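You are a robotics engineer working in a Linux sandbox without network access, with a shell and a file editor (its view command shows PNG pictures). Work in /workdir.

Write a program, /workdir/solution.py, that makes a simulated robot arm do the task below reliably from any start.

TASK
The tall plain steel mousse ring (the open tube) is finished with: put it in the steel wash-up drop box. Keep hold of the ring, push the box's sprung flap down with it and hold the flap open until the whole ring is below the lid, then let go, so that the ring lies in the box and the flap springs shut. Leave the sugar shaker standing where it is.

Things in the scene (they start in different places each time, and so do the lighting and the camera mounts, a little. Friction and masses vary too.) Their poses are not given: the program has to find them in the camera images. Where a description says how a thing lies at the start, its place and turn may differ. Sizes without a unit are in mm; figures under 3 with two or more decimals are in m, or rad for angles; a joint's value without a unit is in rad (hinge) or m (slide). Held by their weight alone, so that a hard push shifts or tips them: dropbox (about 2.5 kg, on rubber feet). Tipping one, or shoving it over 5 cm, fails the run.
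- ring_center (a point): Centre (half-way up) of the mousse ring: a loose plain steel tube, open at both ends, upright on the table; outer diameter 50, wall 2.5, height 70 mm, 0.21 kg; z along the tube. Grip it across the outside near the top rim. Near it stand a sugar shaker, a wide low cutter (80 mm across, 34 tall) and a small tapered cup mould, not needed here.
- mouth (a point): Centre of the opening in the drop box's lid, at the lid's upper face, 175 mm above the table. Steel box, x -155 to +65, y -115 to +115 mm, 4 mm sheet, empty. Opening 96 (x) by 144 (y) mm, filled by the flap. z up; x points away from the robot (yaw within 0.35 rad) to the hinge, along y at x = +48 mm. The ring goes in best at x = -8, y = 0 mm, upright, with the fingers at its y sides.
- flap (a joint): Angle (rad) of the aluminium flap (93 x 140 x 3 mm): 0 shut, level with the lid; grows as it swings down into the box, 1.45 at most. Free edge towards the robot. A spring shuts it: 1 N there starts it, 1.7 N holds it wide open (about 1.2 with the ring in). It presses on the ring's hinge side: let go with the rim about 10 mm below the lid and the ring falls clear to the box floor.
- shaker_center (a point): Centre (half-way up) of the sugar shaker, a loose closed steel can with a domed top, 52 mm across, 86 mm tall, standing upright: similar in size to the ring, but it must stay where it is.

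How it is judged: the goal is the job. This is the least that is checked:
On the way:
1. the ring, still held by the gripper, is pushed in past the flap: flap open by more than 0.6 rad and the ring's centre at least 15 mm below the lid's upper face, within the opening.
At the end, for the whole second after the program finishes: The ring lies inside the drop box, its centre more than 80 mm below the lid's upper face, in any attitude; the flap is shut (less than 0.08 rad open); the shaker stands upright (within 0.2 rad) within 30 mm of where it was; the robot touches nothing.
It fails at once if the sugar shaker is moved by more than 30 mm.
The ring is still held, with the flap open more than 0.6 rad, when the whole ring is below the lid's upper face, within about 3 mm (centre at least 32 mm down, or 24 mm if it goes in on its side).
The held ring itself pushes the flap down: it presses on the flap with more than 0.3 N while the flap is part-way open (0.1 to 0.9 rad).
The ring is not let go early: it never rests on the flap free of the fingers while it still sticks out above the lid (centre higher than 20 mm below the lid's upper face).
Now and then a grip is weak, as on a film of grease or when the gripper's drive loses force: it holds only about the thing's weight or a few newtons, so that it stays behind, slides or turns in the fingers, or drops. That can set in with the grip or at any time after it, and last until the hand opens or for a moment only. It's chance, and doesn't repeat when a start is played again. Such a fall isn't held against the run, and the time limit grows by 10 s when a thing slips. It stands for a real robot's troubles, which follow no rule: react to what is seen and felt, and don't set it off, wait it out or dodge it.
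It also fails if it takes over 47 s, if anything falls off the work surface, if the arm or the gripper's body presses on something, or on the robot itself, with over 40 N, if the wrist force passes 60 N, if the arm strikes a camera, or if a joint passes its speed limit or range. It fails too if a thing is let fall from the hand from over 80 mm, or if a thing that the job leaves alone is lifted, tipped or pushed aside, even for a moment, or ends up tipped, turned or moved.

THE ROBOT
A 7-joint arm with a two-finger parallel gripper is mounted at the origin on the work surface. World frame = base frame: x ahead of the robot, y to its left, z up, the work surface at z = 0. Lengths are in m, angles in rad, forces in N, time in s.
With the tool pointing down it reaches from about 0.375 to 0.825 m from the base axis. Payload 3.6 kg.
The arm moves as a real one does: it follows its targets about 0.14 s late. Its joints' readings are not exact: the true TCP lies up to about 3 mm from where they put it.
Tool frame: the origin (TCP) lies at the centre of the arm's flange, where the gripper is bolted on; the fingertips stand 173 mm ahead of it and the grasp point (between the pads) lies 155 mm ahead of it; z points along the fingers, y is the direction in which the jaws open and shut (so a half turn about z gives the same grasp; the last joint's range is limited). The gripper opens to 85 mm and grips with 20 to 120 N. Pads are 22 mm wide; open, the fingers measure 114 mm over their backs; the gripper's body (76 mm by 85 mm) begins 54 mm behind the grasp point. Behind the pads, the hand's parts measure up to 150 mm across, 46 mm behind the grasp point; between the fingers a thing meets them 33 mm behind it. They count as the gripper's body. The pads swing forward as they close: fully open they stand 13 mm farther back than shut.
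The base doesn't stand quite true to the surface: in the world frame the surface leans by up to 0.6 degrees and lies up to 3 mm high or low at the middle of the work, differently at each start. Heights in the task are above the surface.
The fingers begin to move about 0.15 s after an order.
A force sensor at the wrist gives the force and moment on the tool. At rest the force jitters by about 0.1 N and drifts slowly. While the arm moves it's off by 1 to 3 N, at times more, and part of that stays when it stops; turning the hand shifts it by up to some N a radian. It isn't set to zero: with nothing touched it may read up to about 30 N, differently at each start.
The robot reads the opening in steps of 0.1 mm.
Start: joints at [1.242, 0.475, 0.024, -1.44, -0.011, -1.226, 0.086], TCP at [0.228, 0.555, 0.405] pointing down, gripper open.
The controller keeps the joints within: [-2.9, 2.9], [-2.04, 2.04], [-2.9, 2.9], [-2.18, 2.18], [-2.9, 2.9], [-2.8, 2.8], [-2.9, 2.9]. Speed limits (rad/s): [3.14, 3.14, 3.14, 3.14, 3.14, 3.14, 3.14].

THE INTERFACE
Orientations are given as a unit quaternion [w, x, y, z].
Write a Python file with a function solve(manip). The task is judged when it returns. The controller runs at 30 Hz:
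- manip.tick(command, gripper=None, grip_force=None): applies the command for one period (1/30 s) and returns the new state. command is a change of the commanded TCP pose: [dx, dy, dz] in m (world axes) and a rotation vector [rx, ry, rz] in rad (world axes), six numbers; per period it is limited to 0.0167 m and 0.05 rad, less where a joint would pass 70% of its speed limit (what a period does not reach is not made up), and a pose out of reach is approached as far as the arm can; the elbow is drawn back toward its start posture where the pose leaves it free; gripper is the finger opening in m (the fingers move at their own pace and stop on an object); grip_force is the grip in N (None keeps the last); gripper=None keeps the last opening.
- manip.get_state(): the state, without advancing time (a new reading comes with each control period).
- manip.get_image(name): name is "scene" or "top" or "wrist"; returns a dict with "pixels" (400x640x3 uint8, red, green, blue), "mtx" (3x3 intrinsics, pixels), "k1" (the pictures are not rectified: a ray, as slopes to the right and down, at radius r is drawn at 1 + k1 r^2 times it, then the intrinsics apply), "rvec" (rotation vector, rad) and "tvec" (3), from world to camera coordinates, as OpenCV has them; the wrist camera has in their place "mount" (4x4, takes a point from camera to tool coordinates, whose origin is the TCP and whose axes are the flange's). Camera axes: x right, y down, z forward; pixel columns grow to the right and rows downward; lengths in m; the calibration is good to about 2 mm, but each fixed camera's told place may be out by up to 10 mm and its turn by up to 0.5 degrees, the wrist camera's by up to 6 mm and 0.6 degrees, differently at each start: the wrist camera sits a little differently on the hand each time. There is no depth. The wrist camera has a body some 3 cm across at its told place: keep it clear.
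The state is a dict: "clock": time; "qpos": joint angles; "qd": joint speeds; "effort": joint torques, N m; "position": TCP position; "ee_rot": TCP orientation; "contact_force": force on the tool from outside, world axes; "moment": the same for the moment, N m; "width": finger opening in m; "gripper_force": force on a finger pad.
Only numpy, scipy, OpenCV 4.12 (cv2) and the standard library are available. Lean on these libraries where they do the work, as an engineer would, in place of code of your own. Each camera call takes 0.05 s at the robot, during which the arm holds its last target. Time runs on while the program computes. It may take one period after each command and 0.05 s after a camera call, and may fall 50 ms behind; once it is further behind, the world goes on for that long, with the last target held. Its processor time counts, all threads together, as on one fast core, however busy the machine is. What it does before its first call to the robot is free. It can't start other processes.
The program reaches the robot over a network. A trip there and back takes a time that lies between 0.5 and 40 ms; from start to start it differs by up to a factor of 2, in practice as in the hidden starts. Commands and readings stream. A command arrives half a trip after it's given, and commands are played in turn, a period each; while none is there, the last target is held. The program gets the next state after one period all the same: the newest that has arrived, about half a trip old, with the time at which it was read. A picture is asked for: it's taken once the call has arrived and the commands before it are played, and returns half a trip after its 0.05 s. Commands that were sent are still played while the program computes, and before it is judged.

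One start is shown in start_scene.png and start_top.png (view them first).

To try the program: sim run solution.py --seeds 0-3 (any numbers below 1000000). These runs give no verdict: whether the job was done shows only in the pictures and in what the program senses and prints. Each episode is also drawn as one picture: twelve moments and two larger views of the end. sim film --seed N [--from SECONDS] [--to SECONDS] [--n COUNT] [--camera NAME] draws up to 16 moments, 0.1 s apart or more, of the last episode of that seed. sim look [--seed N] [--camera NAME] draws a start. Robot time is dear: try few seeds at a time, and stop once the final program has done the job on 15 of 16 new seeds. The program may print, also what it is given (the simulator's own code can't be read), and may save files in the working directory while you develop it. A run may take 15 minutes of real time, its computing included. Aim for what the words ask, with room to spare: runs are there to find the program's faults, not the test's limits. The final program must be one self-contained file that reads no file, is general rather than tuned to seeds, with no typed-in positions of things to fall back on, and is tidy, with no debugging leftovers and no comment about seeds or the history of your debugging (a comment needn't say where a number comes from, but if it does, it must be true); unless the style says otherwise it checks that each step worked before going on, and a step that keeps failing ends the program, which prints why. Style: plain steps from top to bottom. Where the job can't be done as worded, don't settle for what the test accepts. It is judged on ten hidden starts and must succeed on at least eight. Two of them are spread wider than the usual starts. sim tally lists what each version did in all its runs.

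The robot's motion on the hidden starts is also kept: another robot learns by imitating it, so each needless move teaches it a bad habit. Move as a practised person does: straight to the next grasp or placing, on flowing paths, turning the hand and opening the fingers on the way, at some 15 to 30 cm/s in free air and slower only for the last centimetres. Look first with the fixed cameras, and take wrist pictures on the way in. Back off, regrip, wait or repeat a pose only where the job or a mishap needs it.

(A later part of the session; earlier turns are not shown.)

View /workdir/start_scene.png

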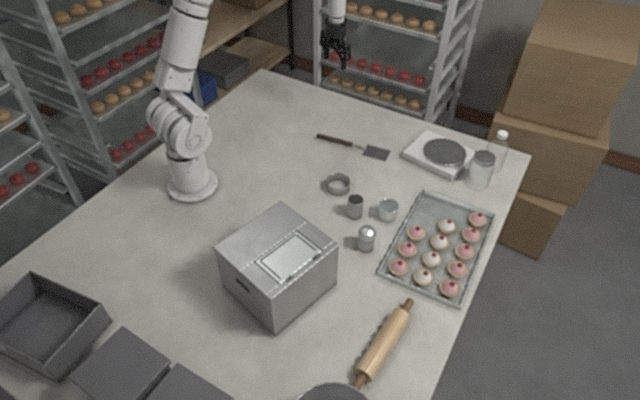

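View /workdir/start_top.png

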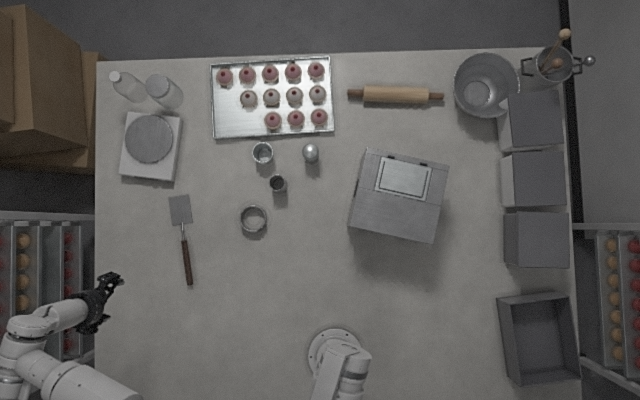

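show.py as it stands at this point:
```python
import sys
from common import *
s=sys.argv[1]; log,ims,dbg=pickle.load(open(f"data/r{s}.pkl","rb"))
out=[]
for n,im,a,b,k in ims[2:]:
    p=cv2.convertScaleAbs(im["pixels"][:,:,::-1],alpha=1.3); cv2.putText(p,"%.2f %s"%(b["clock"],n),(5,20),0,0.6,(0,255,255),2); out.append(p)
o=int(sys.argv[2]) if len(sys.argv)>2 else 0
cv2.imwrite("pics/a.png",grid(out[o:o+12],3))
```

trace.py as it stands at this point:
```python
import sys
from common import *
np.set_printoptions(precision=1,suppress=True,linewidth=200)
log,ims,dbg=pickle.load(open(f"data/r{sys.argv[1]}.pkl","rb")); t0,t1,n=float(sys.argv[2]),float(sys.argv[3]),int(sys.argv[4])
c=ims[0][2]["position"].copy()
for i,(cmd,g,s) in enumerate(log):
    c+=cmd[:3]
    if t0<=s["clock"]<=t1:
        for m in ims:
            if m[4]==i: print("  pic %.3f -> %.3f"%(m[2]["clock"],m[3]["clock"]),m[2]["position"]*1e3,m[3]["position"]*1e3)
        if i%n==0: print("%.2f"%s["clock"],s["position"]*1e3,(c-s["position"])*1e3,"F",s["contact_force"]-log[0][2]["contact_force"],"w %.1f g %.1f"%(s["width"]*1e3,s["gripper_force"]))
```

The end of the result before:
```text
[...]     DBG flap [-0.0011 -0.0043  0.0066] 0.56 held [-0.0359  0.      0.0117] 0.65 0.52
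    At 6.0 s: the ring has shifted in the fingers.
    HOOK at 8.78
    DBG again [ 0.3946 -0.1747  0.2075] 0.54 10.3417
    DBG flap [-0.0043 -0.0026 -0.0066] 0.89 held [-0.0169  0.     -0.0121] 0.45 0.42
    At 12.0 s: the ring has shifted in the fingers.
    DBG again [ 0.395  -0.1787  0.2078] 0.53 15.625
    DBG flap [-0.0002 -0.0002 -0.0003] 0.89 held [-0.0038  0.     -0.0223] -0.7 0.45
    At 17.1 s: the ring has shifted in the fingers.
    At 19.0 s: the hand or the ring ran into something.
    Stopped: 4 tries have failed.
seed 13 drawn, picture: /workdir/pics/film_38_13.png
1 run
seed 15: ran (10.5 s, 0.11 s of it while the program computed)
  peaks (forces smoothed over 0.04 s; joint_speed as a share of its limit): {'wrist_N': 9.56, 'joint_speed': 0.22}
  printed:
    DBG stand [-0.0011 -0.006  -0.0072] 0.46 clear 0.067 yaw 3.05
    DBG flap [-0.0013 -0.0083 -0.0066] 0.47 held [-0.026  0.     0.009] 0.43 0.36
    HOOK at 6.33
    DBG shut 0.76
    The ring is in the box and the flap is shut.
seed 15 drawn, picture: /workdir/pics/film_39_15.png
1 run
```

```bash
cd /workdir; python3 show.py 15; mv pics/a.png pics/b.png; python3 show.py 10; mv pics/a.png pics/c.png; python3 show.py 13; python3 trace.py 13 3.5 20 8
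```

View /workdir/pics/a.png

View /workdir/pics/b.png

View /workdir/pics/c.png

```text
3.58 [626.5  -5.1 238.6] [ -5.6   1.4 -18.5] F [ 2.1  1.5 -0.3] w 80.1 g 0.0
3.85 [623.8  -2.9 215.8] [-4.4 -0.8 -4.7] F [ 1.   1.5 -0.9] w 80.1 g 0.0
4.12 [623.4  -1.8 211.8] [-3.9 -1.9 -0.8] F [ 1.6  1.1 -0. ] w 65.1 g 0.0
4.38 [624.2  -3.7 211.3] [-4.7 -0.   9.7] F [2.2 1.5 2.8] w 48.1 g 53.3
4.65 [621.2  -4.6 239.8] [-1.8  1.1 42. ] F [ 1.8  1.1 -3. ] w 48.1 g 52.7
4.92 [621.1  -6.  308.5] [-5.  -2.5 47.2] F [ 1.3  1.1 -1.9] w 48.1 g 52.7
5.18 [617.9 -11.  379.8] [-4.9 -2.1 33.9] F [ 2.2  2.2 -0.5] w 48.1 g 52.7
5.45 [610.  -21.9 424.8] [-21.4 -24.4  12.3] F [ 0.8  3.3 -2.4] w 48.1 g 52.7
5.72 [576.3 -70.1 438.9] [-31.6 -35.8  -3.3] F [ 2.1  1.1 -2.4] w 48.1 g 52.7
  pic 5.917 -> 6.000 [ 543.2 -114.9  438. ] [ 529.5 -133.1  437.5]
6.07 [ 520.7 -147.   437.2] [-15.1 -10.9  -2.8] F [ 2.8  1.2 -1.8] w 48.1 g 52.6
6.33 [ 504.3 -164.6  437.7] [-4.8 -0.9  0.7] F [ 1.7  1.  -2. ] w 48.1 g 52.6
6.60 [ 508.9 -156.1  441.1] [ 3.5  7.7 -1.8] F [ 1.9  1.1 -1.6] w 48.1 g 52.6
  pic 6.667 -> 6.750 [ 513.1 -149.3  441.9] [ 515.3 -147.8  442. ]
6.95 [ 516.2 -147.6  441.2] [-21.3  -4.3  -6.7] F [ 1.6  1.8 -0.7] w 48.1 g 52.6
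7.22 [ 477.9 -156.6  429.1] [-44.1  -9.1  -9.7] F [ 2.2  2.1 -1.6] w 48.1 g 52.7
7.48 [ 423.2 -170.1  417.1] [-23.9  -3.5  -5.6] F [ 1.4  1.2 -0.9] w 48.1 g 52.7
7.75 [ 401.9 -175.5  412.7] [-5.5  1.5 -1.8] F [ 2.   1.4 -1.5] w 48.1 g 52.7
8.02 [ 401.1 -173.1  412.4] [-4.8 -0.9 -3. ] F [ 1.9  1.3 -1.8] w 48.1 g 52.7
8.28 [ 400.1 -174.3  409.8] [-3.8  0.3 -5.7] F [ 1.6  1.6 -1.9] w 48.1 g 52.7
8.55 [ 399.8 -174.7  404.9] [-3.5  0.7 -6.1] F [ 2.   1.7 -2. ] w 48.1 g 52.7
8.82 [ 400.2 -174.7  398.7] [-3.8  0.7 -5.2] F [ 1.6  1.  -1.8] w 48.1 g 52.7
9.08 [ 400.4 -174.7  393.3] [-4.   0.8 -5.2] F [1.7 1.5 0.2] w 56.0 g 0.0
9.35 [ 400.3 -174.7  389.1] [-3.9  0.8 -0.1] F [1.9 1.1 0.3] w 56.0 g 0.0
9.62 [ 400.6 -174.9  389.1] [-4.2  1.  -0.1] F [1.8 1.1 1.2] w 58.7 g 0.0
9.88 [ 400.1 -174.6  389.8] [-4.8  0.9  9.2] F [2.2 1.4 0.1] w 80.1 g 0.0
10.15 [ 398.3 -174.3  415.3] [-4.3  0.8 13.5] F [2.6 1.2 0. ] w 80.1 g 0.0
  pic 10.250 -> 10.342 [ 398.  -174.1  425.5] [ 397.8 -174.1  429.9]
10.51 [ 397.7 -174.2  431.3] [ -4.9   0.7 -12.7] F [1.5 1.2 0.2] w 80.1 g 0.0
10.78 [ 395.6 -174.4  412. ] [ -5.3   1.2 -18. ] F [ 1.9  1.5 -1.1] w 80.1 g 0.0
11.04 [ 394.  -173.9  394.7] [-3.9  0.8 -3.1] F [ 1.7  1.8 -0.3] w 80.1 g 0.0
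11.31 [ 394.  -173.8  393.5] [-3.9  0.7 -1.8] F [1.7 1.6 0.1] w 50.4 g 0.0
11.57 [ 393.6 -173.8  394.8] [-2.7  0.7 23.4] F [ 1.8  1.5 -3.8] w 48.1 g 51.7
11.84 [ 403.8 -175.8  430.9] [24.5 -3.6 14.3] F [ 0.6  1.9 -1.3] w 48.1 g 51.7
  pic 11.875 -> 11.958 [ 408.1 -176.4  435.2] [ 422.3 -177.9  442.2]
12.19 [ 451.2 -183.1  444.7] [11.1 -2.1 -5.9] F [ 2.3  1.5 -1.1] w 48.1 g 51.8
12.46 [ 462.1 -185.2  437.1] [-21.1   3.4  -3.4] F [ 3.1  1.6 -2.3] w 48.1 g 51.8
  pic 12.625 -> 12.708 [ 446.4 -183.1  434.8] [ 442.4 -182.5  435.1]
12.81 [ 440.5 -182.1  435.2] [-10.6   1.7  -4.2] F [ 2.   1.5 -1.6] w 48.1 g 51.8
13.07 [ 419.7 -179.8  424.9] [-23.9   2.8 -11.8] F [ 2.2  0.8 -0.7] w 48.1 g 51.8
13.34 [ 395.9 -177.3  412.9] [-6.   0.9 -3.1] F [ 1.5  1.6 -1.7] w 47.5 g 59.0
13.61 [ 394.  -177.   411.5] [-4.   0.6 -2.4] F [ 1.9  1.2 -2.1] w 47.5 g 59.0
13.88 [ 393.4 -176.9  409.7] [-3.5  0.5 -5.9] F [ 1.9  1.3 -1.6] w 47.5 g 59.0
14.14 [ 393.5 -177.1  404.4] [-3.5  0.7 -5.9] F [ 1.8  1.2 -2. ] w 47.5 g 59.0
14.41 [ 393.7 -177.3  398.3] [-3.8  0.9 -5.2] F [ 2.1  1.7 -1.8] w 47.5 g 59.0
14.68 [ 394.2 -177.6  395.8] [-4.3  1.2 -2.9] F [-1.5  3.4 21.7] w 47.5 g 61.8
14.94 [ 393.9 -177.3  394.8] [-4.   0.9 -1.8] F [1.8 1.4 0. ] w 58.3 g 0.0
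15.21 [ 394.  -177.2  394.7] [-4.3  0.9  4.3] F [ 1.8  1.4 -0.1] w 80.1 g 0.0
15.47 [ 392.8 -176.8  410.6] [-3.5  0.5 11.2] F [2.4 1.7 0.2] w 80.1 g 0.0
  pic 15.542 -> 15.625 [ 393.  -176.7  416.7] [ 393.3 -176.5  421. ]
15.82 [ 393.7 -177.1  423. ] [ -3.5   0.2 -15.7] F [1.5 1.3 0.6] w 80.1 g 0.0
16.09 [ 394.3 -178.1  401.2] [ -4.    0.9 -10.1] F [ 1.9  1.2 -0.3] w 80.1 g 0.0
16.36 [ 394.2 -177.9  393.1] [-4.   0.8 -2.3] F [ 1.9  1.4 -0.1] w 74.4 g 0.0
16.62 [ 394.5 -178.1  393. ] [-4.3  1.   0.9] F [1.9 1.1 8.6] w 47.8 g 52.7
16.89 [ 394.6 -177.9  404.9] [ 9.6 -1.4 21.3] F [ 2.2  1.2 -1.8] w 47.8 g 51.7
  pic 17.025 -> 17.117 [ 404.8 -179.3  422.2] [ 419.1 -181.3  430.4]
17.25 [ 432.9 -183.6  434.2] [17.7 -3.3  0.9] F [-3.1  3.4 -0.3] w 47.8 g 51.7
17.52 [ 456.8 -187.8  436.1] [-13.    1.9  -2.1] F [ 2.9  1.2 -1.7] w 47.8 g 51.7
17.78 [ 439.6 -185.9  434.6] [-9.1  2.1 -1.3] F [ 0.8  0.7 -2.5] w 47.8 g 51.7
  pic 17.783 -> 17.867 [ 439.6 -185.9  434.6] [ 436.3 -185.5  434.8]
18.13 [ 434.2 -185.   430. ] [  8.2  -0.4 -16.1] F [ 1.9  0.7 -1.8] w 47.8 g 51.7
18.40 [ 459.7 -187.2  403.9] [ 20.   -3.5 -26.6] F [ 2.5  2.5 -1.9] w 47.8 g 51.7
18.67 [ 491.9 -192.2  367.4] [  8.6  -1.7 -24.3] F [ 9.1  1.1 22.3] w 47.8 g 54.3
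18.93 [ 505.4 -195.6  351.1] [ 2.6 -0.1  0.9] F [2.5 0.1 5.8] w 47.8 g 52.5
```

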